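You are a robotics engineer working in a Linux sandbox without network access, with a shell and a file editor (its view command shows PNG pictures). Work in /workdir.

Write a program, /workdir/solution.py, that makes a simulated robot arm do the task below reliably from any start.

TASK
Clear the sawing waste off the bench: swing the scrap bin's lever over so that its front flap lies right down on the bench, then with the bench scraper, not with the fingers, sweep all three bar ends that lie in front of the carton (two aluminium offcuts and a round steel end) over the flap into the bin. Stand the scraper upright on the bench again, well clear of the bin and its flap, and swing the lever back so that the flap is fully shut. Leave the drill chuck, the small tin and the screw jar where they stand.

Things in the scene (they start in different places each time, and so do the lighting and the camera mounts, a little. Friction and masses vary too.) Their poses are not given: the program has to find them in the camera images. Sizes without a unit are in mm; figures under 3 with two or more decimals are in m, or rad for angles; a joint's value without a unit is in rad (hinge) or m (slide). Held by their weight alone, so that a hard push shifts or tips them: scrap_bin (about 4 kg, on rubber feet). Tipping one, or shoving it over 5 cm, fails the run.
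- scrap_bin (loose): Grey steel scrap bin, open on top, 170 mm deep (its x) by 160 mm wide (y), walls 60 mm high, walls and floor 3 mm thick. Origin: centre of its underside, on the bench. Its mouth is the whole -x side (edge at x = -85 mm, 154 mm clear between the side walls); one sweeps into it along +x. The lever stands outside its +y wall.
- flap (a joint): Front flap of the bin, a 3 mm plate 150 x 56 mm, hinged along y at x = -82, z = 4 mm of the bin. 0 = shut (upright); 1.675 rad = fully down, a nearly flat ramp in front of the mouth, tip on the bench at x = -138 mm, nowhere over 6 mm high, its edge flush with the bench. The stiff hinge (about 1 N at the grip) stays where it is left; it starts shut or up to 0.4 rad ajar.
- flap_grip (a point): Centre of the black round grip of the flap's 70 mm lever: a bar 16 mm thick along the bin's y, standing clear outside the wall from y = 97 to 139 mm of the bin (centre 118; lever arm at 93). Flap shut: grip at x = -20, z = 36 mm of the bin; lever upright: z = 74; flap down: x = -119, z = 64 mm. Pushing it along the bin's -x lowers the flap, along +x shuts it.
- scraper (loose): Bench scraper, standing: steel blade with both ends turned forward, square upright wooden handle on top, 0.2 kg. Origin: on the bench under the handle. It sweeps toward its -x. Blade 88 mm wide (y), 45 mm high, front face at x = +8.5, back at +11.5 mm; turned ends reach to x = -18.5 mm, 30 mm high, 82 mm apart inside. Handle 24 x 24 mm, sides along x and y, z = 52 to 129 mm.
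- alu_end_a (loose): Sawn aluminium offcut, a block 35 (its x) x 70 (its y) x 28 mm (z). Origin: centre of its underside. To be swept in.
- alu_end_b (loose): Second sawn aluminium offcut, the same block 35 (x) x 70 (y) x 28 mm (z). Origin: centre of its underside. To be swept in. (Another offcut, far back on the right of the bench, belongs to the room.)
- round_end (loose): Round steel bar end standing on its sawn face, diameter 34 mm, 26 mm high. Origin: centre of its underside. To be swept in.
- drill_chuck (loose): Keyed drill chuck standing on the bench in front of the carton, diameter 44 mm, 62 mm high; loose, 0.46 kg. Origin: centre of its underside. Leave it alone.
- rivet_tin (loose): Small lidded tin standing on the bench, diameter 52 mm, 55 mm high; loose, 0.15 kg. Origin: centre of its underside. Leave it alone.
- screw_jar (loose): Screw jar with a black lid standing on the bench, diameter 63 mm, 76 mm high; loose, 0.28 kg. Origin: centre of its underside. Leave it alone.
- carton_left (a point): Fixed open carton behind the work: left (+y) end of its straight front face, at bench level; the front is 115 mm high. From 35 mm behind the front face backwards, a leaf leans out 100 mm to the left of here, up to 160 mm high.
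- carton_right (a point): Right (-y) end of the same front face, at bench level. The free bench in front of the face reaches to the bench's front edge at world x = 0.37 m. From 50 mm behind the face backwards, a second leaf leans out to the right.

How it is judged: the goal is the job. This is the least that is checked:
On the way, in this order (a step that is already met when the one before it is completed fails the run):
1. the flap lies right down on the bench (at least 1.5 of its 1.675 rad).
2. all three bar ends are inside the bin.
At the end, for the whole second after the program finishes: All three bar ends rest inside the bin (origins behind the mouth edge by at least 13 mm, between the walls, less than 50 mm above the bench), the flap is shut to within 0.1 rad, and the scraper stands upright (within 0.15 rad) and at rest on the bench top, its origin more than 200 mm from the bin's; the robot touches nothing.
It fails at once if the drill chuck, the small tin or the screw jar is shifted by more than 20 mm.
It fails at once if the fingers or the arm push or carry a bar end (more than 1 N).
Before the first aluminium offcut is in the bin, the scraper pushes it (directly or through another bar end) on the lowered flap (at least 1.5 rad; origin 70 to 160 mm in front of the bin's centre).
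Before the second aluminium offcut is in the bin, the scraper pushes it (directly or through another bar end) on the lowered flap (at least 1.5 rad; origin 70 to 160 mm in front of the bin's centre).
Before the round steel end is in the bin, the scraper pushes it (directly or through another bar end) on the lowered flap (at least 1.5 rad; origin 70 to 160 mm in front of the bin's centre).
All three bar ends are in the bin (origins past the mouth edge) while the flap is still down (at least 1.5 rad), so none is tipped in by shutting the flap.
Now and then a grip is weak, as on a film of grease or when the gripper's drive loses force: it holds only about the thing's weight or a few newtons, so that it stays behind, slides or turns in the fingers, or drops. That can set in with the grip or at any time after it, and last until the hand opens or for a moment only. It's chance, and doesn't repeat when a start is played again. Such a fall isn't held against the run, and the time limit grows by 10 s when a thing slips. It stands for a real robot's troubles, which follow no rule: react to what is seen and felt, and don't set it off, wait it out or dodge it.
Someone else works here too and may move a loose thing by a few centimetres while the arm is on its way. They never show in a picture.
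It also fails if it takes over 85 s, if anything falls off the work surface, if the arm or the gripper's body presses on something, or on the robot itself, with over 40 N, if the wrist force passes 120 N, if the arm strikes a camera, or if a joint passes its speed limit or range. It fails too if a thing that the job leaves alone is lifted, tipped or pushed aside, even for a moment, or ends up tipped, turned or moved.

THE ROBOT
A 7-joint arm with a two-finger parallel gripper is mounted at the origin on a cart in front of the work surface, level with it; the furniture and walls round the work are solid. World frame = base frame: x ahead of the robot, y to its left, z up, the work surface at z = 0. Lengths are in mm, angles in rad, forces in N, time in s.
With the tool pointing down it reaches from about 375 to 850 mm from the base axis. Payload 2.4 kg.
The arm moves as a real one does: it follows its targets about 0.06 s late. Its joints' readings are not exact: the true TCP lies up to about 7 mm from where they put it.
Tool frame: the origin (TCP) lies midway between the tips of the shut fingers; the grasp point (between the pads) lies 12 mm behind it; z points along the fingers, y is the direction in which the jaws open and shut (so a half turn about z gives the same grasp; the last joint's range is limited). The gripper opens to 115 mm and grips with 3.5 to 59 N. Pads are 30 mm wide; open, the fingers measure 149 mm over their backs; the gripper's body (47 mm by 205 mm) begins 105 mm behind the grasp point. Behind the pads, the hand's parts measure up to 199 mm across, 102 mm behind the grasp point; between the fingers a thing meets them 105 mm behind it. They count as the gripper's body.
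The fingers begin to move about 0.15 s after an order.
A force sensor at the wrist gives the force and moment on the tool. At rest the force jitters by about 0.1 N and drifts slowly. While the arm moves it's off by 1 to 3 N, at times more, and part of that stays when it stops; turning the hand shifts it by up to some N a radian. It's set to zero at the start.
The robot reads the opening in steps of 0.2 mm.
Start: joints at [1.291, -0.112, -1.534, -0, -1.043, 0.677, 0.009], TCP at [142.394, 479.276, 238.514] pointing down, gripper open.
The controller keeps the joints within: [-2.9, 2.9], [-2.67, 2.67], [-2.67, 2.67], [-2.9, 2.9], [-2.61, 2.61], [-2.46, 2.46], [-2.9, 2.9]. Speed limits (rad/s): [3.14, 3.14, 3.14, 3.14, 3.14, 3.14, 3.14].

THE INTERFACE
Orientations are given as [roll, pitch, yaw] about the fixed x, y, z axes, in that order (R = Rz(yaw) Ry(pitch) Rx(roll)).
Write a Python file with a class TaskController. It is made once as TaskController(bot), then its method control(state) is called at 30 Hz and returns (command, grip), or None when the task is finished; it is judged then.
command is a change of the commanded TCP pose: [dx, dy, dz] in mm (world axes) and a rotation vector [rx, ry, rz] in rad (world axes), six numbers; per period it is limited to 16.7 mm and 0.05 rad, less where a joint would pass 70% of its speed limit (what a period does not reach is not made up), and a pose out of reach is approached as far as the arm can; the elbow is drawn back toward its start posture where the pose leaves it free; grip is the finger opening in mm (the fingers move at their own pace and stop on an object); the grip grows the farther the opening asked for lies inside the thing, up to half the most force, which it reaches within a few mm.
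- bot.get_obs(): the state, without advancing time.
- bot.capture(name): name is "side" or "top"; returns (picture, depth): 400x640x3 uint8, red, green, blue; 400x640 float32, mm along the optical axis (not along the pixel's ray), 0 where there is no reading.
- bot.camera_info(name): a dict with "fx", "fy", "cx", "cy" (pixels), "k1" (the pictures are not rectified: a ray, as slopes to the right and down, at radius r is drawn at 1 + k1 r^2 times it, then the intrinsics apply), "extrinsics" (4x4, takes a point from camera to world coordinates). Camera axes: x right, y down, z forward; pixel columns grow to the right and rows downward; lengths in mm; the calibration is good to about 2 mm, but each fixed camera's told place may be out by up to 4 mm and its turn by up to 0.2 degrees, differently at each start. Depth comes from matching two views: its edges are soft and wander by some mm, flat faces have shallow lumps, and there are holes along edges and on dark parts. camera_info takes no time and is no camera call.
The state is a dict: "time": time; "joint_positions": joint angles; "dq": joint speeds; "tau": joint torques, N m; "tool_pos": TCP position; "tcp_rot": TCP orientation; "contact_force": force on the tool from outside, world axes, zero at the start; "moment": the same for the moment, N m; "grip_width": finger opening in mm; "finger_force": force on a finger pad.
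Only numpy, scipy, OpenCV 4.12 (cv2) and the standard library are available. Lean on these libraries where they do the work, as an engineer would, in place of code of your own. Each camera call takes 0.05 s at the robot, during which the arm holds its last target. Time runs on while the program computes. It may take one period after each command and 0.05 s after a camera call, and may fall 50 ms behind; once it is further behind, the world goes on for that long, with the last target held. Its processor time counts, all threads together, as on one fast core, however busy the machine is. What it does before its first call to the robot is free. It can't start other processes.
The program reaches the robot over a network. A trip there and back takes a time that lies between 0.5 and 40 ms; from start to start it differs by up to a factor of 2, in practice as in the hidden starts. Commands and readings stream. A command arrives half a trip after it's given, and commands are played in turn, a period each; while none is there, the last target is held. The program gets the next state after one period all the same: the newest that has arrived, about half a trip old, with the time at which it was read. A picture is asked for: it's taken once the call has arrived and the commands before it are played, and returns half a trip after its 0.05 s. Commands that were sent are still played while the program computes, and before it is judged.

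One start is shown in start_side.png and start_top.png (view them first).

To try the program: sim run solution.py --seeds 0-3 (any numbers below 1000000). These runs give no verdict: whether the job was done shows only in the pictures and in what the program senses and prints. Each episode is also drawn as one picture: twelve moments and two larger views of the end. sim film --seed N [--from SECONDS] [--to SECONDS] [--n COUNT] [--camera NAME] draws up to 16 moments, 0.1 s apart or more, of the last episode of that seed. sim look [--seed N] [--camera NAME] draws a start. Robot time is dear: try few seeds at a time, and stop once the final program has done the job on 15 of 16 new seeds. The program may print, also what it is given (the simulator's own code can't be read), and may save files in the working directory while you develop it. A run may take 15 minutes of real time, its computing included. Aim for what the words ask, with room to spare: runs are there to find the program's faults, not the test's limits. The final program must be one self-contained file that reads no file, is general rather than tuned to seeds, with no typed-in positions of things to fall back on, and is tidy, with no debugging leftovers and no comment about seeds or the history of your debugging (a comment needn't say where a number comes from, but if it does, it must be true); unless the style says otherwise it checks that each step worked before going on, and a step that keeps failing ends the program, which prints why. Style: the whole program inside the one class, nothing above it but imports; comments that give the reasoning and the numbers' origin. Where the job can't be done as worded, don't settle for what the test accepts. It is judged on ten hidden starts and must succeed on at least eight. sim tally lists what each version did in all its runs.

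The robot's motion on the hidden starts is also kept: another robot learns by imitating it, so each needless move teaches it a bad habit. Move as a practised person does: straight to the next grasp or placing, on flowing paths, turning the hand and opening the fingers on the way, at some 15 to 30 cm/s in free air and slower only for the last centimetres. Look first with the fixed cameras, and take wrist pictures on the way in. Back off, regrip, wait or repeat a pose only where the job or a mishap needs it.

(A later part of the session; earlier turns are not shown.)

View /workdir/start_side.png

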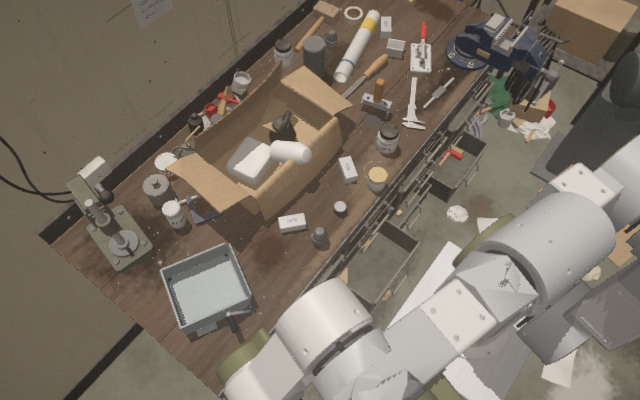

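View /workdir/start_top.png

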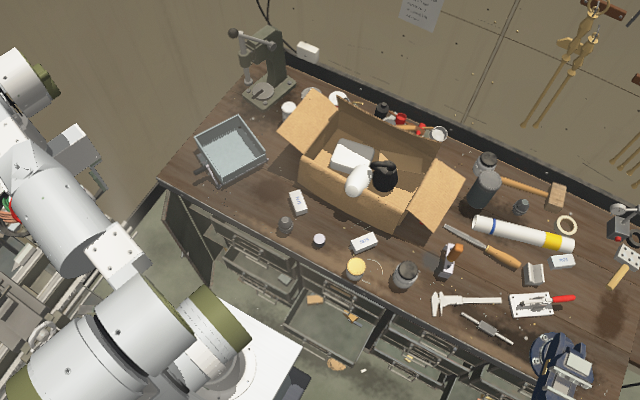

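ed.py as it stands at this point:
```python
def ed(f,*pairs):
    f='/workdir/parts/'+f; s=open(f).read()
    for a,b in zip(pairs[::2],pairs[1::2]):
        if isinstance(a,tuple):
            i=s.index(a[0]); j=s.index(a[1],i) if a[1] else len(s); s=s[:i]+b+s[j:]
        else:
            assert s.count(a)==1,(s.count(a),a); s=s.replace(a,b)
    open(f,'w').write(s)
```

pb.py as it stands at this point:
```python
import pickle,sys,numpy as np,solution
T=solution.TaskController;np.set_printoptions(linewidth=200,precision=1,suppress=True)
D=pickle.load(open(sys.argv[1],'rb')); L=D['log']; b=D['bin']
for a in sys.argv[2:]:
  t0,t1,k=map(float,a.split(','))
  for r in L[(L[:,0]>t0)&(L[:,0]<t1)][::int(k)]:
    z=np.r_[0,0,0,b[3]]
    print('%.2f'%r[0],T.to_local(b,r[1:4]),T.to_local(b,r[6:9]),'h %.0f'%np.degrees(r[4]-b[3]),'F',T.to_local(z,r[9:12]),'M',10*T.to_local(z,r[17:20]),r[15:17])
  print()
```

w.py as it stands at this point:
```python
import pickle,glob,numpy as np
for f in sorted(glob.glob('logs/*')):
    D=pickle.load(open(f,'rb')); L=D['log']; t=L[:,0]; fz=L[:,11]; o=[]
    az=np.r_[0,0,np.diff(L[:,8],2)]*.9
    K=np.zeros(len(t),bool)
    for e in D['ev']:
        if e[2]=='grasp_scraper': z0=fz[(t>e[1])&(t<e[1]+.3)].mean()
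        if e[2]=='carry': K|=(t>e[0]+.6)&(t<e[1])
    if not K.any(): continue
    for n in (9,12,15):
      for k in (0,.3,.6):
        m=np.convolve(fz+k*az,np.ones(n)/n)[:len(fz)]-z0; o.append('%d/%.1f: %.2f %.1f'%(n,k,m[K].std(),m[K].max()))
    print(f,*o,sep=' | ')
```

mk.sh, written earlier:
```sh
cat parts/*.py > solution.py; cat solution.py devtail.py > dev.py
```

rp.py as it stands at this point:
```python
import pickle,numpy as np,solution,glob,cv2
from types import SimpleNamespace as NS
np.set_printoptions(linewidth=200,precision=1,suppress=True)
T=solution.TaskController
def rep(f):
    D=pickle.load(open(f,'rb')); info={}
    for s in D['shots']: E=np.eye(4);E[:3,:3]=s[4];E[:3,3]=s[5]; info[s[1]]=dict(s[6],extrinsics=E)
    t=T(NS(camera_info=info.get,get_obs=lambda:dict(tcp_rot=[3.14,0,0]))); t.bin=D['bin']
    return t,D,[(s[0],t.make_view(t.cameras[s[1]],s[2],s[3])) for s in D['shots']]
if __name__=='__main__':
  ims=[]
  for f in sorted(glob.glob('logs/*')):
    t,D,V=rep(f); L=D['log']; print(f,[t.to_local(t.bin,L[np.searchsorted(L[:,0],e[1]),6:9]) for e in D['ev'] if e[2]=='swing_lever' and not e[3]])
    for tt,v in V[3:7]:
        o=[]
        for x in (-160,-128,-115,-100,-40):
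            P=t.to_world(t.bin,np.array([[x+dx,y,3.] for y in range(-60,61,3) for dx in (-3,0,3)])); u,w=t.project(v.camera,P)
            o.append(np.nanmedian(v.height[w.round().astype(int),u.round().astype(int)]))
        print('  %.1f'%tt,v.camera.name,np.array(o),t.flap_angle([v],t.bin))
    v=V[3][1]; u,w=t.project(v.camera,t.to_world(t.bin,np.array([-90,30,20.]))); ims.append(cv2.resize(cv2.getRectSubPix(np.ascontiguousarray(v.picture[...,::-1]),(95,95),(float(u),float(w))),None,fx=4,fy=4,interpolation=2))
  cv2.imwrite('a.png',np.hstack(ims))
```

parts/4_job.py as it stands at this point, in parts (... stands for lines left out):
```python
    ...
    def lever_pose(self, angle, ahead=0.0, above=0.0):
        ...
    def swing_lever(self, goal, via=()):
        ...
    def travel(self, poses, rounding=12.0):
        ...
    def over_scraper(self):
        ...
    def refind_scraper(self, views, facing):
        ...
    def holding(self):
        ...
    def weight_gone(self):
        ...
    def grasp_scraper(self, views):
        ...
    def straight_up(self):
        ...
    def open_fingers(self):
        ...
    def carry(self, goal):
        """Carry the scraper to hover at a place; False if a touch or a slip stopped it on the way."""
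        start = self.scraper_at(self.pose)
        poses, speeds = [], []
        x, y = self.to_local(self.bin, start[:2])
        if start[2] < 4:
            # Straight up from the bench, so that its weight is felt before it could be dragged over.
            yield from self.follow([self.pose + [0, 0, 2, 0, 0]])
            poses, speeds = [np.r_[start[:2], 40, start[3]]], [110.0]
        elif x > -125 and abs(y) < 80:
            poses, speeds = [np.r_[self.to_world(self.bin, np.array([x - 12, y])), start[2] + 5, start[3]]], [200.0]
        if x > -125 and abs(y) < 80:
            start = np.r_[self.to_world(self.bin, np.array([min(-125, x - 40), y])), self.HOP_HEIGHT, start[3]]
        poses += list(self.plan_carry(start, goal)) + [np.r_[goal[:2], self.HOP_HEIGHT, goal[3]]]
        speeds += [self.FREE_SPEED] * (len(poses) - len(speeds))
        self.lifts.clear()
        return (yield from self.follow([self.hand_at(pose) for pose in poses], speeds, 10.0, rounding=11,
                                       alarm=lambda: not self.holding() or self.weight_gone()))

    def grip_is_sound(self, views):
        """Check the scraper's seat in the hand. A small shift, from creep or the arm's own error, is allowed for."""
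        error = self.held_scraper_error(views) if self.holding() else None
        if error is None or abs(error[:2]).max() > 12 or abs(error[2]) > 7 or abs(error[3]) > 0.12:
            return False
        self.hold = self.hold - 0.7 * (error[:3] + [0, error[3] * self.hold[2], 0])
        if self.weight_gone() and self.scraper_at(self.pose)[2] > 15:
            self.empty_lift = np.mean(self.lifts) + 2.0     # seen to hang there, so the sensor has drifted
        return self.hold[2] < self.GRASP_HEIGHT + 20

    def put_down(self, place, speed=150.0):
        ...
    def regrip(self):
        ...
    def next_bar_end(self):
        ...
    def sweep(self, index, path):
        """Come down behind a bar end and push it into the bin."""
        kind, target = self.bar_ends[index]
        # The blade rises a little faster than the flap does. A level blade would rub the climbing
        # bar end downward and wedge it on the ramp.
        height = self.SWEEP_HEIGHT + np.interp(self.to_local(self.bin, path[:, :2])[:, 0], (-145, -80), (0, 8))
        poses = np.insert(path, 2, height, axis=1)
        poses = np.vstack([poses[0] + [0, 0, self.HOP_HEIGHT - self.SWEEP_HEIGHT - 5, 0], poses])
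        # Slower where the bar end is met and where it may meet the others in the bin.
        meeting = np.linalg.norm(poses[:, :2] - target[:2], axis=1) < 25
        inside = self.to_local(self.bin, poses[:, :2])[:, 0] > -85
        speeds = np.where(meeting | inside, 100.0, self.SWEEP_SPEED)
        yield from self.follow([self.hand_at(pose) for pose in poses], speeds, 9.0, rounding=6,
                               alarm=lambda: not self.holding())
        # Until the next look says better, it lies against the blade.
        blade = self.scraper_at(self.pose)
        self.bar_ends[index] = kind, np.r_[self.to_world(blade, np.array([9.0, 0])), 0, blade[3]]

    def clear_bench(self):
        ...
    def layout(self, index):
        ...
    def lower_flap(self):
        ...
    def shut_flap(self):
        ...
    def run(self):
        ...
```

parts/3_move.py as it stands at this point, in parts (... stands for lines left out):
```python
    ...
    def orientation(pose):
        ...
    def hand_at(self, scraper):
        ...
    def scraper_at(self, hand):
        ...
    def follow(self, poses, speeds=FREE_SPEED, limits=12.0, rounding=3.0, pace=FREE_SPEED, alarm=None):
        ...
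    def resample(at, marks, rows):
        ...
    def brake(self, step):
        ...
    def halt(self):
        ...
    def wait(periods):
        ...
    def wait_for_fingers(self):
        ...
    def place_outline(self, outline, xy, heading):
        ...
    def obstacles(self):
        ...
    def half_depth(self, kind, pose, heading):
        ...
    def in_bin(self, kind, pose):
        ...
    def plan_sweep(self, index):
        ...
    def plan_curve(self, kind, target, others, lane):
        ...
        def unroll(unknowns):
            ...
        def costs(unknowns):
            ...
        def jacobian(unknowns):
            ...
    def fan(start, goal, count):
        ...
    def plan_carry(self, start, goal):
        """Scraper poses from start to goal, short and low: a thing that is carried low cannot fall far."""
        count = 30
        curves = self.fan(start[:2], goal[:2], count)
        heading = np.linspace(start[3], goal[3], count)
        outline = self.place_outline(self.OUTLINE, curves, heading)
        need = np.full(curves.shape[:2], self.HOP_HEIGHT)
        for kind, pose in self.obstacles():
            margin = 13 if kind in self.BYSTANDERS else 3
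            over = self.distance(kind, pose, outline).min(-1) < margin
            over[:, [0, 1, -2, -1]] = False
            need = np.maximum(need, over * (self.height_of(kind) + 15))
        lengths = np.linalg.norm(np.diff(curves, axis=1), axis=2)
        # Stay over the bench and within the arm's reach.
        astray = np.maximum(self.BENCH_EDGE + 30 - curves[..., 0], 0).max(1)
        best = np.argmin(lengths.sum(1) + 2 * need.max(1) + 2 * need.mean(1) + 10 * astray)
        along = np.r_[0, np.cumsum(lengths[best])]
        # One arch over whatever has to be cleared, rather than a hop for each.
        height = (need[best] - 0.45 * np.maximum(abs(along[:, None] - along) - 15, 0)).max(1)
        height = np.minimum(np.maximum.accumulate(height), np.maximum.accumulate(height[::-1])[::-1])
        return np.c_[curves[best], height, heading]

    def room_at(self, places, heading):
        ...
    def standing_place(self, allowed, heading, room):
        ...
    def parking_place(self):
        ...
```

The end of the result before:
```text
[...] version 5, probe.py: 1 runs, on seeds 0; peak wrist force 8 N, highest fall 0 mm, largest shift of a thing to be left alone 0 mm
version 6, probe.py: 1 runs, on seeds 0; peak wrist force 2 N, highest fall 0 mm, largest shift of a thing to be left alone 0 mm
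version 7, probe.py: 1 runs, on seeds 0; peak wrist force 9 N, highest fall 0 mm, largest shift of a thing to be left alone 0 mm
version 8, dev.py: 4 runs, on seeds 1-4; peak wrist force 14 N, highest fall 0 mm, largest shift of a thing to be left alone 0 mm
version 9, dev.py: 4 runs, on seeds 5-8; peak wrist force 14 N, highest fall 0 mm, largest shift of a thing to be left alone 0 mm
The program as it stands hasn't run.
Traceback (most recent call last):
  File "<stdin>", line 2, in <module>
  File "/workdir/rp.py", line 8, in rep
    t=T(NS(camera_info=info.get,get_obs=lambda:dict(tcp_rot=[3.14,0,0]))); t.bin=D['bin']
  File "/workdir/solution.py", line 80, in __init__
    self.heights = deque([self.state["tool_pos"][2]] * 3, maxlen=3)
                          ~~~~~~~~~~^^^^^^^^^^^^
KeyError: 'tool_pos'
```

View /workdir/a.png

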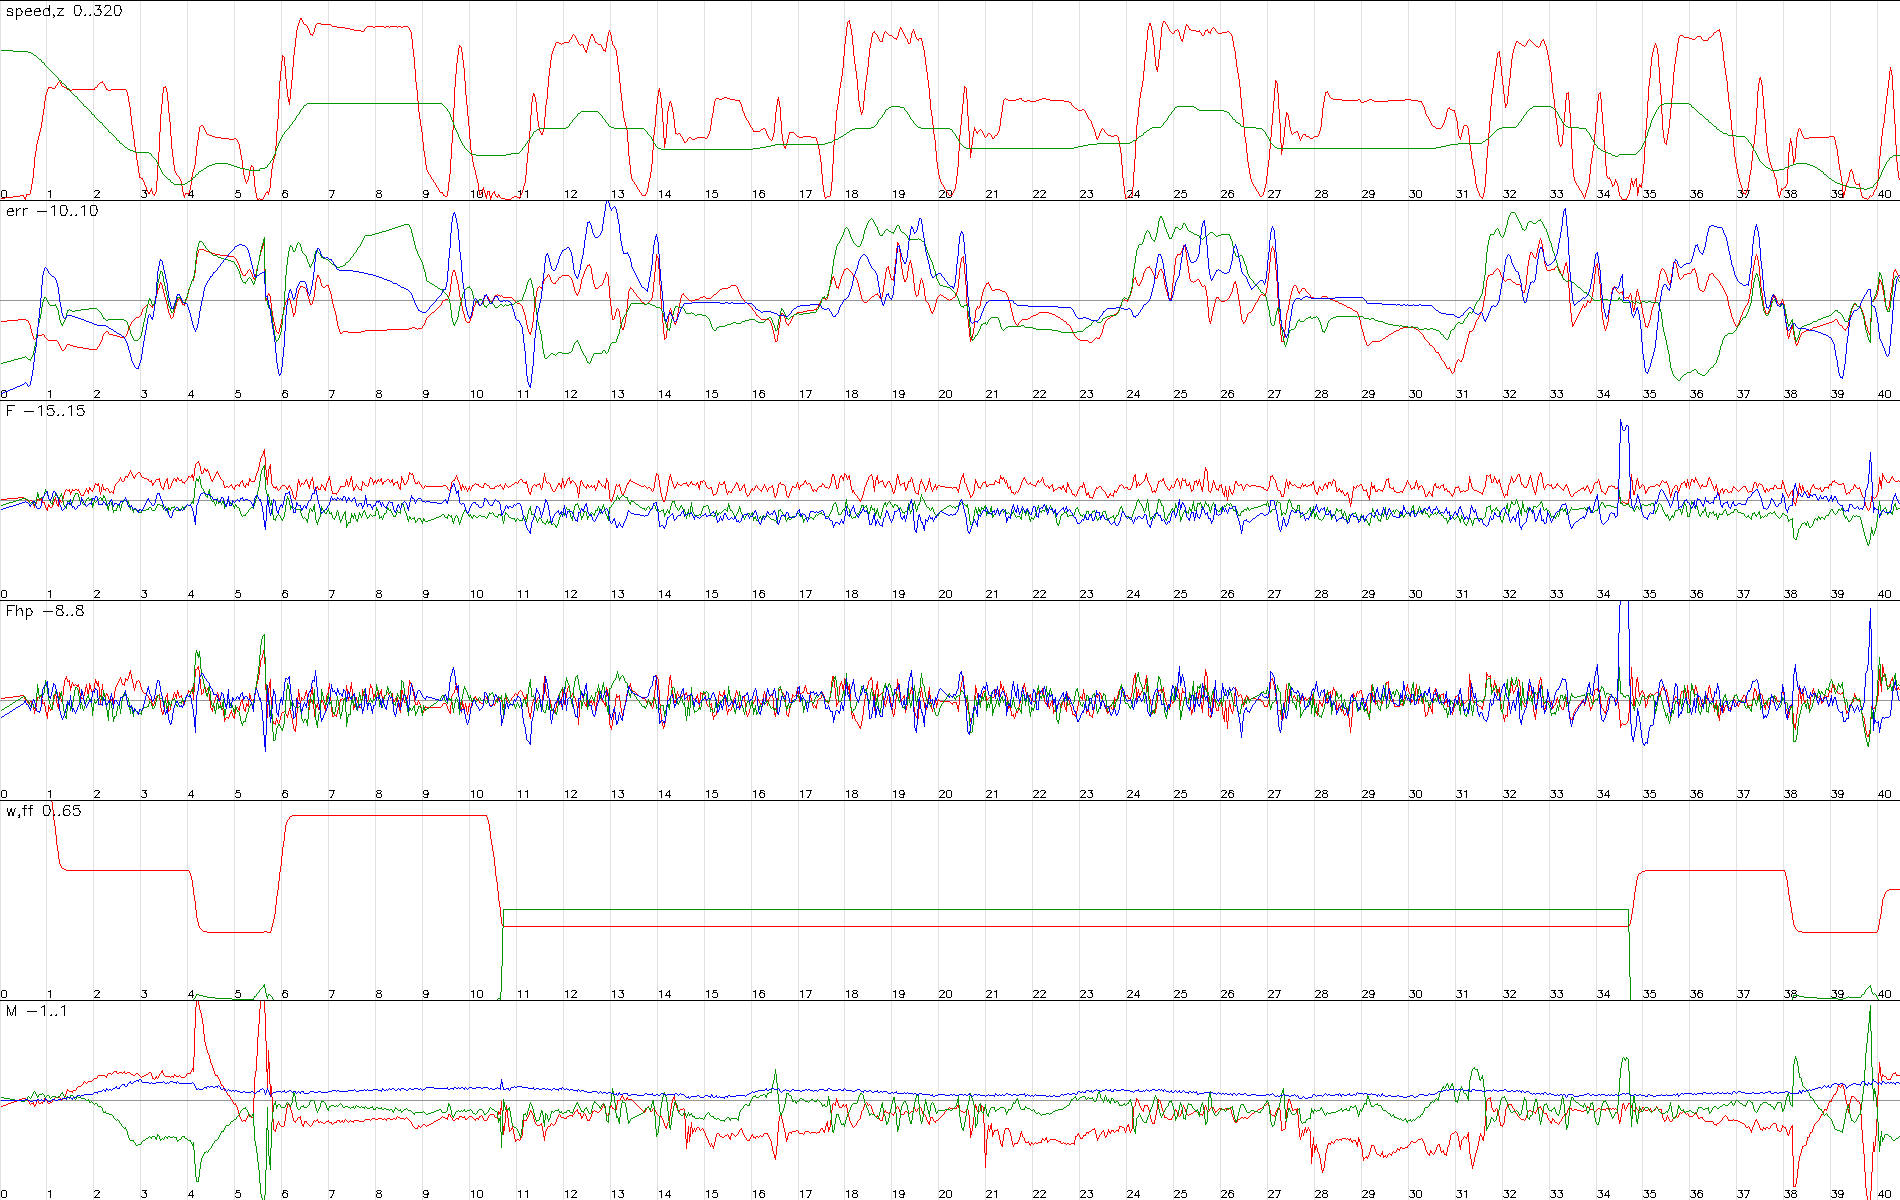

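```bash
cd /workdir; sed -i 's/tcp_rot=\[3.14,0,0\]/tcp_rot=[3.14,0,0],tool_pos=[0,0,0]/' rp.py; cat > cl.py <<'E'
from rp import *
for f in sorted(glob.glob('logs/*')):
    t,D,V=rep(f); L=D['log']; tt=L[:,0]; o=[]
    h=np.interp(tt-.13,tt,L[:,4]); holds=[(s[0],s[8]) for s in D['shots'] if s[8] is not None]
    for e in D['ev']:
        if e[2] not in('sweep','carry'): continue
        k=(tt>e[0])&(tt<e[1]+.1); H=([x for a,x in holds if a>e[0]+.5]+[holds[-1][1]])[0]
        def cl(xy,h,z):
            O=t.place_outline(t.OUTLINE-H[:2],xy,h)
            return min(np.maximum(t.distance(n,p,O).min(-1),z-H[2]-t.height_of(n)).min() for n,p in D['bys'].items())
        o.append('%s %.0f/%.0f'%(e[2][0],cl(L[k,1:3],L[k,4],L[k,3]),cl(L[k,6:8],h[k],L[k,8])))
    print(f,*o,sep=' | ')
E
python3 cl.py
```

```text
logs/545_316.pkl | c 14/19 | s 15/14 | c 14/16 | s 19/20 | c 13/10 | s 18/18 | c 14/17
logs/553_320.pkl | c 18/19 | s 10/9 | c 15/13 | s 21/20 | c 13/17 | s 16/16 | c 14/10
logs/553_341.pkl | c 78/77 | c 14/18 | s 17/16 | c 14/18 | s 16/16 | c 13/12 | s 15/15 | c 14/16
logs/559_322.pkl | c 93/93 | c 14/20 | s 24/24 | c 24/21 | s 21/23 | c 16/15 | s 18/18 | c 13/17
logs/560_341.pkl | c 87/87 | c 14/20 | s 23/23 | c 15/12 | s 20/19 | c 15/14 | s 19/18 | c 13/16
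logs/565_321.pkl | c 15/19 | s 16/14 | c 14/17 | s 14/15 | c 15/13 | s 12/12 | c 14/17
logs/566_335.pkl | c 99/99 | c 15/19 | s 11/12 | c 14/17 | s 12/11 | c 14/17 | s 12/8 | c 13/15
logs/573_325.pkl | c 14/20 | s 16/16 | c 13/17 | s 17/16 | c 14/17 | s 10/11 | c 14/17
```

```bash
cd /workdir; python3 - <<'E'
from ed import ed
ed('4_job.py','''            yield from self.follow([self.pose + [0, 0, 2, 0, 0]])
            poses, speeds = [np.r_[start[:2], 40, start[3]]], [110.0]''','''            poses, speeds = [np.r_[start[:2], self.HOP_HEIGHT, start[3]]], [80.0]''',
'''        self.lifts.clear()
        return (yield from self.follow([self.hand_at(pose) for pose in poses], speeds, 10.0, rounding=11,
                                       alarm=lambda: not self.holding() or self.weight_gone()))''','''
        def slipped():
            if self.state["tool_pos"][2] - self.hold[2] < 3:
                self.lifts.clear()          # the bench still bears it
            return not self.holding() or self.weight_gone()

        self.lifts.clear()
        return (yield from self.follow([self.hand_at(pose) for pose in poses], speeds, 10.0, rounding=11, alarm=slipped))''',
'0.7 * (error[:3] + [0, error[3] * self.hold[2], 0])','[0.5, 0.5, 0.7] * (error[:3] + [0, 55 * error[3], 0])',
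'''        self.hold = self.hold - [''','''        # The shift is taken at the blade, some 55 mm below the pads, and only in part: the fit scatters by 2 mm.
        self.hold = self.hold - [''',
('        # Slower where the bar end is met','        yield from self.follow([self.hand_at'),'''        # Slower where the bar end is met, where it may meet the others in the bin, and close
        # to a bystander, since the arm strays from its path by more at speed.
        meeting = np.linalg.norm(poses[:, :2] - target[:2], axis=1) < 25
        inside = self.to_local(self.bin, poses[:, :2])[:, 0] > -85
        outline = self.place_outline(self.OUTLINE, poses[:, :2], poses[:, 3])
        room = np.min([self.distance(*thing, outline).min(-1) for thing in self.bystanders.items()], axis=0)
        speeds = np.where(meeting | inside, 100.0, np.interp(room, (12, 22), (100.0, self.SWEEP_SPEED)))
''')
ed('3_move.py','margin = 13 if','margin = 15 if')
E
sh mk.sh
cat > inj.txt <<'E'

Dev=TaskController
class TaskController(Dev):
    t_on=None; done=False; n=0
    def arm(s,what):
        if what==WHAT:
            s.n+=1
            if s.n==NTH: s.t_on=s.state['time']+DELAY
    def carry(s,g): s.arm('carry'); return (yield from super().carry(g))
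    def sweep(s,*a): s.arm('sweep'); return (yield from super().sweep(*a))
    def control(s,st):
        on=s.t_on is not None and st['time']>s.t_on and not s.done
        if on: st=dict(st,finger_force=29.,grip_width=23.9)
        r=super().control(st)
        if on and r is not None:
            if r[1]>30: s.done=True
            else: r=(r[0],24.5)
        return r
E
mkinj(){ (cat dev.py; echo "WHAT,NTH,DELAY=$2"; cat inj.txt) > $1; }
mkinj ia.py "'carry',1,-1"; mkinj ib.py "'carry',1,1.1"; mkinj ic.py "'sweep',1,1.5"; mkinj id.py "'carry',2,1.0"
i=9; for f in ia ib ic id; do sim run $f.py --seeds $i | grep -v '^ *[0-9.]* b' ; i=$((i+1)); done
```

```text
seed 9: ran (47.97 s, 0.62 s of it while the program computed)
  peaks (forces smoothed over 0.04 s; joint_speed as a share of its limit): {'wrist_N': 12.37, 'joint_speed': 0.46}; upsets: ['alu_end_a was moved 22 mm at 6.6 s']
  printed:
    0.1 flap 0.26 n187
    5.6   touch in swing_lever [403.3 272.2  47.2] f 5.9
    8.8 flap 1.62 n78
    8.8 down True
    8.8 scraper [ 561.9 -393.1    0.    40.4] [ 0.1 -0.1  0.  -1.1]
    11.2   touch in carry [ 561.9 -393.   116.9] f 1.8
    11.4 held None hold [ 0.  0. 72.] w 23.9 ff 29.0
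    11.4 REGRIP [ 561.9 -393.   116.9] 23.9 29.0
    13.3 scraper [ 562.9 -389.6    0.    42.9] [1.  3.5 0.  2.5]
    14.6   touch in carry [ 562.9 -389.6   81.7] f 1.8
    14.8 REGRIP [ 562.9 -389.6   81.7] 24.025000000000002 7.84684494137764
    16.2 scraper [ 564.8 -387.2    0.    43.6] [2.  2.3 0.  0.7]
    20.1 held [2.8 0.2 0.1 1.2] hold [ 0.  0. 72.] w 23.9 ff 29.5
    26.1 held [-1.9 -3.   1.2  0.2] hold [-1.4 -0.7 71.9] w 23.9 ff 29.5
    33.5 held [ 1.4  1.1 -0.8  0. ] hold [-0.5  0.7 71.1] w 23.9 ff 29.5
    40.0 held [ 1.5 -0.3  0.4  0.8] hold [-1.1  0.2 71.7] w 23.9 ff 29.5
    41.0   touch in put_down [484.8   6.   70.6] f 3.8
    45.7   touch in swing_lever [453.1 361.   20.6] f 5.6
    46.4 flap 0.00 n116
    46.4 scraper [486.3   9.9   0.   87.5] [2.3 1.9 0.  1. ]
    46.4 END jar [ 0.3 -1.2] tin [0.5 0.2] chuck [3.1 1.8] bin [ 0.8 -0.6]
        trave:2.4 swing:2.7 swing:5.9 trave:8.5 grasp:1.9 carry:1.8 put_d:2.4 grasp:0.5 carry:1.8 put_d:2.0 grasp:1.0 carry:3.3 sweep:3.7 carry:3.1 sweep:3.4 carry:3.3 sweep:2.7 carry:3.6 put_d:3.8 trave:3.8 swing:1.3 swing:5.6 trave:7.9
    logs/574_321.pkl
seed 9 drawn, picture: /workdir/pics/film_26_9.png
1 run
seed 10: ran (24.4 s, 0.42 s of it while the program computed)
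  peaks (forces smoothed over 0.04 s; joint_speed as a share of its limit): {'wrist_N': 31.56, 'joint_speed': 0.36}
  printed:
    0.1 flap 0.16 n186
    5.6   touch in swing_lever [400.  307.3  48.4] f 5.4
    8.8 flap 1.60 n106
    8.8 down True
    8.8 scraper [ 429.6 -315.7    0.   113.8] [ 1.7  0.4  0.  -0.1]
    12.2   touch in carry [488.2 -93.9 118.4] f 7.4
    12.3 held None hold [ 0.  0. 72.] w 23.9 ff 29.0
    12.3 REGRIP [488.2 -93.9 118.4] 23.9 29.0
    14.4 scraper [563.3 -33.    0.  174. ] [79.3 49.   0.  82.9]
    17.3   touch in grasp_scraper [566.  -33.3 105. ] f 11.7
    18.0 scraper [574.7  54.8   0.  172.2] [11.4 87.9  0.  -1.8]
    19.3   touch in grasp_scraper [580.5  56.2  88. ] f 8.2
    20.0 scraper [572.6  52.    0.  170.9] [-2.1 -2.8  0.  -1.3]
    20.8   touch in grasp_scraper [573.8  53.2 105.1] f 29.4
    21.4 scraper [574.3  54.    0.  169.9] [ 1.7  2.1  0.  -1. ]
    22.2   touch in grasp_scraper [575.7  52.9 105.2] f 8.8
    Stopped at 22.8 s: the scraper's handle could not be gripped
    22.8 END jar [-0.2 -1.8] tin [-0.1 -0.4] chuck [0.7 0.4] bin [0.6 0.5]
        trave:2.1 swing:2.4 swing:5.4 trave:8.9 grasp:1.7 carry:7.4 put_d:2.2 grasp:11.7 trave:6.2 grasp:8.2 trave:7.7 grasp:29.4 trave:16.7 grasp:8.8 trave:13.8
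    logs/574_316.pkl
seed 10 drawn, picture: /workdir/pics/film_27_10.png
1 run
seed 11: ran (43.61 s, 0.62 s of it while the program computed)
  peaks (forces smoothed over 0.04 s; joint_speed as a share of its limit): {'wrist_N': 10.27, 'joint_speed': 0.44}
  printed:
    0.1 flap 0.04 n188
    5.8   touch in swing_lever [370.5 325.3  48.5] f 5.6
    9.2 flap 1.60 n76
    9.2 down True
    9.2 scraper [ 562.9 -402.2    0.    45. ] [ 1.7 -0.3  0.   1.1]
    13.6 held [ 0.6  0.4  0.1 -0.3] hold [ 0.  0. 72.] w 23.9 ff 29.4
    18.9   touch in carry [461.6 193.4 114.9] f 9.6
    19.1 held [10.  -2.4  1.4  5.1] hold [-0.3 -0.  71.9] w 23.9 ff 29.0
    19.7   touch in carry [461.4 160.2 115.4] f 6.1
    19.9 held [ 8.3 -3.2  2.   6.6] hold [-5.3 -1.3 70.9] w 23.9 ff 29.0
    21.6 held None hold [-9.5 -2.9 69.5] w 23.9 ff 29.0
    21.6 REGRIP [ 451.  -104.5  112.5] 23.9 29.0
    23.5 scraper [ 438.4 -144.3    0.    81. ] [-13.8 -49.6   0.   15. ]
    28.2 scraper [425.7  53.5   0.   81.9] [-12.7 197.8   0.    0.9]
    32.8 scraper [ 416.5 -297.5    0.    -8.8] [  -9.2 -351.     0.   -90.7]
    38.3 scraper [ 418.1 -293.4    0.   -21.6] [  1.6   4.1   0.  -12.8]
    Stopped at 42.0 s: the scraper's handle could not be gripped
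    42.0 END jar [-0.3  0.8] tin [ 1.4 -0. ] chuck [-0.3 -2.1] bin [ 0.7 -0.2]
        trave:2.9 swing:2.7 swing:5.6 trave:8.7 grasp:2.7 carry:3.1 sweep:3.1 carry:9.6 carry:6.1 carry:5.7 put_d:1.3 grasp:2.3 trave:2.3 grasp:3.1 trave:3.2 grasp:2.6 trave:2.6 grasp:2.4 trave:2.9
    logs/544_327.pkl
seed 11 drawn, picture: /workdir/pics/film_28_11.png
1 run
seed 12: ran (44.48 s, 0.41 s of it while the program computed)
  peaks (forces smoothed over 0.04 s; joint_speed as a share of its limit): {'wrist_N': 9.81, 'joint_speed': 0.44}
  printed:
    0.0 flap 0.08 n194
    5.6   touch in swing_lever [373.5 333.2  48.1] f 5.8
    8.7 flap 1.60 n96
    8.7 down True
    8.7 scraper [ 444.  -304.4    0.    55.7] [0.8 1.2 0.  2.1]
    12.6 held [ 1.3 -2.3 -1.4  0.7] hold [ 0.  0. 72.] w 23.9 ff 29.4
    18.2   touch in carry [409.5  87.6 116. ] f 3.6
    18.3 held None hold [-0.7  0.8 73. ] w 23.9 ff 29.0
    18.3 REGRIP [409.5  87.6 116. ] 23.9 29.0
    20.4 scraper [417.9 126.7   0.  130.1] [-6.1 40.7  0.  33.4]
    25.3 scraper [595.4 262.3   0.  -40.2] [ 177.4  135.6    0.  -170.3]
    31.5 scraper [ 557.3 -379.9    0.    -3.2] [ -38.  -642.1    0.    36.9]
    38.3 scraper [ 556.4 -374.2    0.   -72.6] [ -1.    5.6   0.  -69.4]
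    Stopped at 42.8 s: the scraper's handle could not be gripped
    42.8 END jar [ 0.7 -0.4] tin [0.3 0.4] chuck [-0.7 -1. ] bin [ 0.4 -0.4]
        trave:2.7 swing:2.3 swing:5.8 trave:9.4 grasp:1.6 carry:3.3 sweep:3.3 carry:3.6 put_d:2.6 grasp:2.3 trave:2.6 grasp:3.3 trave:3.1 grasp:2.9 trave:2.9 grasp:2.8 trave:1.8
    logs/548_345.pkl
seed 12 drawn, picture: /workdir/pics/film_29_12.png
1 run
```

```bash
cd /workdir; i=0; for f in 574_316 544_327 548_345; do python3 pl.py logs/$f.pkl; python3 -c "
import cv2; cv2.imwrite('b$i.png',cv2.imread('b.png')[315*(0 if $i!=1 else 0):315*(2 if $i!=1 else 3)])"; i=$((i+1)); done; python3 -c "
import cv2,numpy as np; cv2.imwrite('b.png',cv2.resize(np.vstack([cv2.imread('b%d.png'%i) for i in range(3)]),None,fx=.9,fy=.9))"; python3 pb.py logs/574_321.pkl 13.3,15,2
```

View /workdir/b.png

```text
13.46 [-625.8 -343.5   68.3] [-626.3 -343.7   67.8] h -20 F [-2.6  2.3 -0.7] M [-0.1  0.2 -0.6] [60.  0.]
13.53 [-624.9 -343.2   69.4] [-626.3 -343.6   67.7] h -19 F [-2.5  2.1 -0.9] M [-0.1  0.2 -0.6] [60.  0.]
13.59 [-623.5 -342.9   71. ] [-626.3 -343.6   67.7] h -18 F [-2.4  2.3 -1.1] M [-0.1  0.2 -0.6] [60.  0.]
13.66 [-622.7 -342.7   71.8] [-626.3 -343.7   67.8] h -17 F [-2.5  1.7 -0.9] M [-0.4  0.2 -0.6] [60.  0.]
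13.72 [-622.6 -342.7   72. ] [-625.7 -342.6   67.6] h -17 F [-2.8  1.9 -1.1] M [-0.1  0.4 -0.5] [60.  0.]
13.79 [-622.6 -342.7   72. ] [-624.3 -342.1   68.2] h -17 F [-2.1  2.3 -1. ] M [ 0.2 -0.1 -0.6] [60.  0.]
13.86 [-622.6 -342.7   72. ] [-623.8 -342.8   69.5] h -17 F [-2.3  1.8 -0.4] M [-0.3  0.1 -0.6] [60.  0.]
13.93 [-622.6 -342.7   72. ] [-623.8 -342.9   70.1] h -17 F [-2.6  1.8 -0.9] M [-0.2  0.3 -0.6] [60.  0.]
13.99 [-622.6 -342.7   72. ] [-623.5 -342.6   70.3] h -17 F [-2.2  2.2 -0.8] M [ 0.   0.2 -0.5] [57.4  0. ]
14.06 [-622.6 -342.7   72. ] [-623.2 -342.8   70.7] h -17 F [-2.5  1.9 -0.6] M [-0.2  0.1 -0.6] [50.5  0. ]
14.12 [-622.6 -342.7   72. ] [-623.  -342.9   71.1] h -17 F [-2.4  1.9 -0.7] M [-0.3  0.2 -0.5] [42.5  0. ]
14.19 [-622.6 -342.7   72. ] [-622.9 -342.6   71.2] h -17 F [-2.2  2.2 -0.8] M [ 0.   0.3 -0.5] [34.4  0. ]
14.26 [-622.6 -342.7   72. ] [-622.9 -342.4   71.3] h -17 F [-3.2  2.4 -0.6] M [ 0.2  2.1 -0.5] [26.2  0.3]
14.32 [-622.6 -342.7   72. ] [-622.8 -342.3   71.3] h -17 F [-2.3  2.2 -0.9] M [-0.6  0.3 -0.3] [23.9 29.5]
14.39 [-622.6 -342.7   72.9] [-622.7 -342.3   71.3] h -17 F [-2.3  1.9 -1.3] M [-0.5  0.7 -0.6] [23.9 29.5]
14.46 [-622.6 -342.7   75.8] [-622.8 -342.3   71.3] h -17 F [-2.4  1.4 -2. ] M [-0.3  0.5 -0.8] [23.9 29.5]
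14.53 [-622.6 -342.7   79.9] [-622.6 -341.6   71.6] h -17 F [-2.2  1.1 -2.3] M [-1.   0.1 -0.4] [24.   8.6]
14.59 [-622.6 -342.7   81.7] [-622.4 -340.6   74.1] h -17 F [-1.9  1.8 -2.1] M [-0.4 -1.5 -0.6] [24.   7.9]
14.66 [-622.6 -342.7   81.7] [-622.5 -341.5   79.3] h -17 F [-2.4  2.8 -1. ] M [ 0.7  0.3 -0.6] [24.   7.9]
14.72 [-622.6 -342.7   81.7] [-623.  -343.9   83.6] h -17 F [-2.9  2.5 -0.3] M [ 0.4  2.  -0.7] [24.   7.8]
14.79 [-622.6 -342.7   81.4] [-622.9 -344.2   83.9] h -17 F [-2.9  1.7  0.5] M [-0.3  2.  -0.7] [24.   7.8]
```

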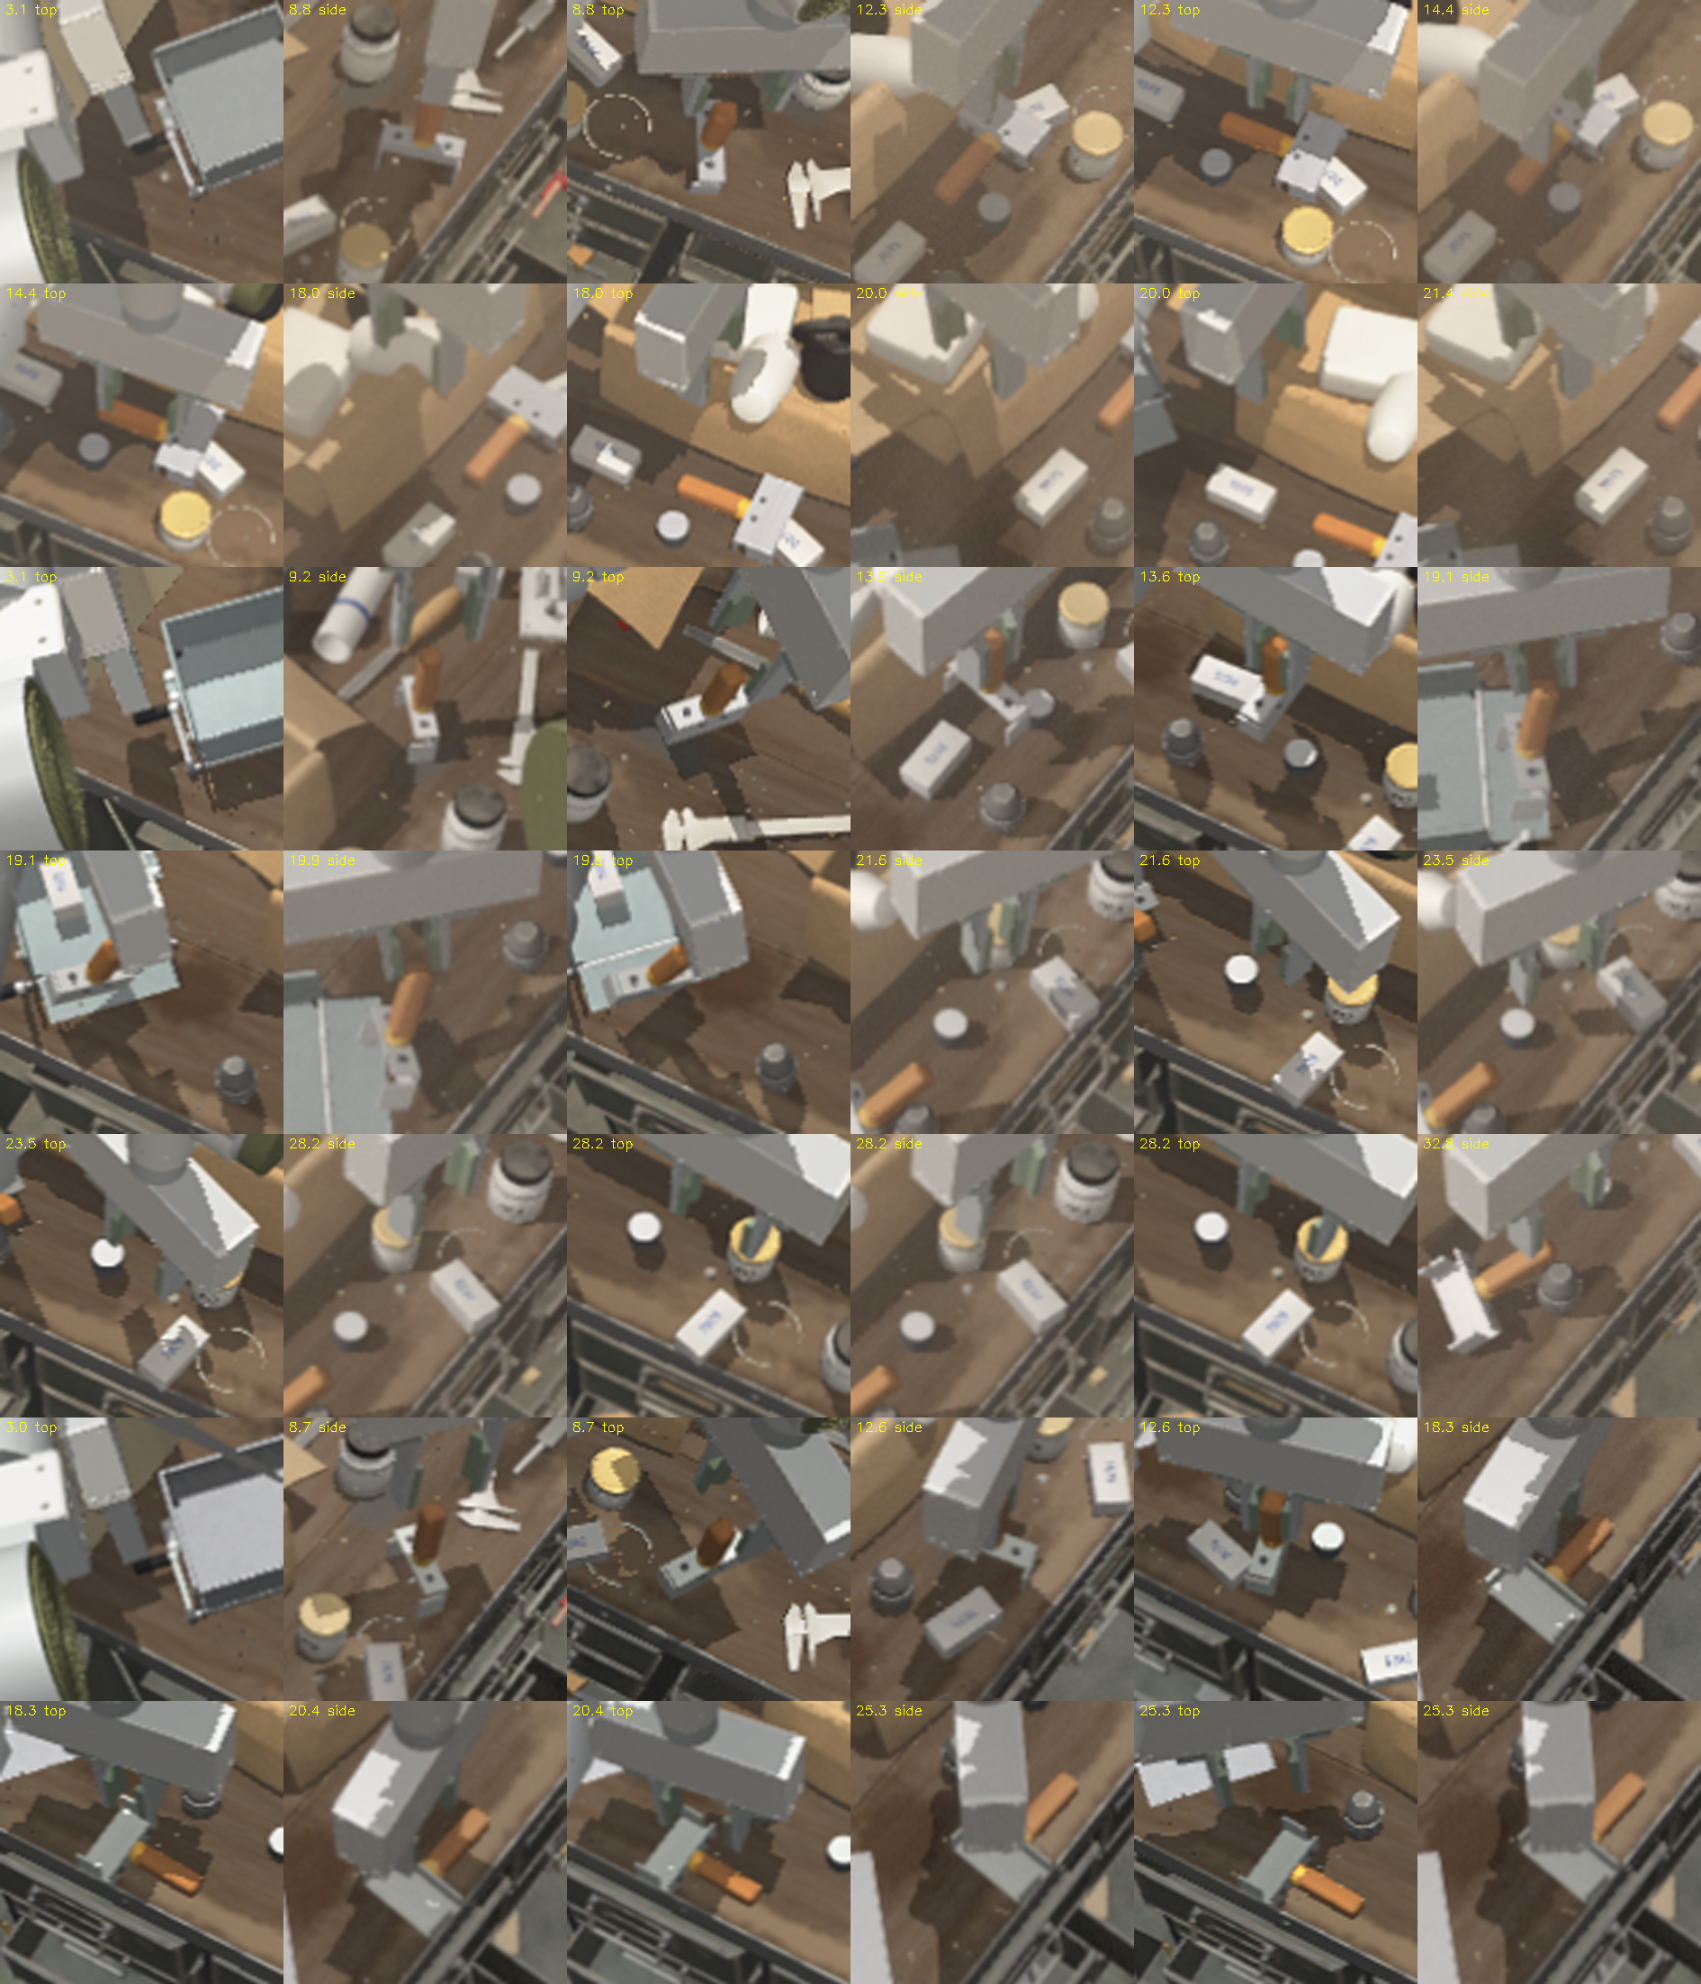

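```bash
cd /workdir; cat > w.py <<'E'
from rp import *
for f in sorted(glob.glob('logs/*')):
    t,D,V=rep(f); L=D['log']; tt=L[:,0]; fz=L[:,11]+.8*.9*np.r_[0,0,np.diff(L[:,8],2)]; m=np.convolve(fz,np.ones(12)/12)[:len(fz)]; o=[]
    x=t.to_local(t.bin,L[:,6:8])[:,0]
    for e in D['ev']:
        if e[2]=='grasp_scraper': z0=fz[(tt>e[1])&(tt<e[1]+.2)].mean()
        if e[2]=='sweep':
            k=(tt>e[0])&(tt<=e[1]); o.append('[bench %.1f %.1f ramp %.1f end %.1f]'%((m-z0)[k&(x<-160)].mean(),(m-z0)[k&(x<-160)].max(),(m-z0)[k&(x>-160)].max(),(m-z0)[k][-1]))
        if e[2]=='carry':
            k=(tt>e[0]+.6)&(tt<=e[1])
            if k.any(): o.append('%.1f'%(m-z0)[k].max())
    print(f,*o)
ims=[]
for f in ('574_316','544_327','548_345','566_335'):
    t,D,V=rep('logs/%s.pkl'%f)
    for j in (4,9):
        p=V[j][1].picture.astype('f')+1; r,g,b=p.transpose(2,0,1)
        ims.append(np.hstack([np.clip((g/r-.4)*500,0,255),((g<.69*r)&(b<.5*r))*255])[:, :] )
cv2.imwrite('a.png',cv2.resize(np.vstack([np.hstack(ims[i:i+2]) for i in range(0,8,2)]).astype('f'),None,fx=.78,fy=.78,interpolation=3))
E
python3 w.py
```

View /workdir/a.png

```text
logs/544_327.pkl -1.1 [bench -2.0 -1.3 ramp -1.1 end -1.5] 2.9 6.3 0.9
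logs/545_316.pkl -1.3 [bench -2.0 -1.3 ramp -1.2 end -2.0] -1.5 [bench -1.9 -1.3 ramp -1.0 end -2.4] -1.0 [bench -1.9 -0.9 ramp -1.2 end -2.2] -1.7
logs/548_345.pkl -1.6 [bench -2.1 -1.6 ramp -1.8 end -2.0] -0.3
logs/553_320.pkl -0.9 [bench -1.4 -0.3 ramp -0.4 end -2.1] -1.5 [bench -1.7 0.5 ramp 0.5 end -2.2] -1.3 [bench -1.8 -0.1 ramp -0.8 end -2.8] -1.3
logs/553_341.pkl -1.5 [bench -1.9 -1.4 ramp -1.1 end -2.3] -1.0 [bench -2.0 -1.4 ramp -1.1 end -2.5] -1.4 [bench -1.5 -0.2 ramp -0.8 end -2.7] -1.4
logs/559_322.pkl -1.6 [bench -1.8 -0.9 ramp -1.0 end -2.7] -1.8 [bench -1.9 -0.4 ramp -0.9 end -2.8] -1.8 [bench -2.3 -0.6 ramp -0.8 end -2.7] -2.0
logs/560_341.pkl -1.3 [bench -1.9 -0.9 ramp -0.8 end -2.0] -1.7 [bench -1.9 -0.7 ramp -1.1 end -2.4] -1.6 [bench -1.7 -0.5 ramp -0.8 end -2.5] -1.7
logs/565_321.pkl -1.7 [bench -1.9 -1.2 ramp 1.2 end -1.4] -1.9 [bench -2.2 -1.8 ramp 2.3 end -1.4] -1.6 [bench -1.6 -0.6 ramp -0.2 end -0.9] -1.5
logs/566_335.pkl -1.4 [bench -2.0 -1.5 ramp -1.6 end -1.6] -1.5 [bench -1.6 -1.0 ramp -1.3 end -2.7] -1.2 [bench -1.9 -1.2 ramp -1.1 end -1.5] -1.7
logs/573_325.pkl -1.6 [bench -2.4 -1.5 ramp -1.5 end -1.9] -1.8 [bench -2.2 -1.7 ramp -1.6 end -1.9] -1.7 [bench -2.0 -1.5 ramp -1.5 end -2.1] -1.8
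logs/574_316.pkl 0.7
logs/574_321.pkl 0.3 -1.0 [bench -1.7 -0.8 ramp -0.9 end -2.0] -1.4 [bench -2.1 -1.2 ramp -1.0 end -2.2] -1.5 [bench -1.8 -1.2 ramp -1.4 end -2.2] -1.4
[ WARN:0@3.078] global loadsave.cpp:1063 imwrite_ Unsupported depth image for selected encoder is fallbacked to CV_8U.
```

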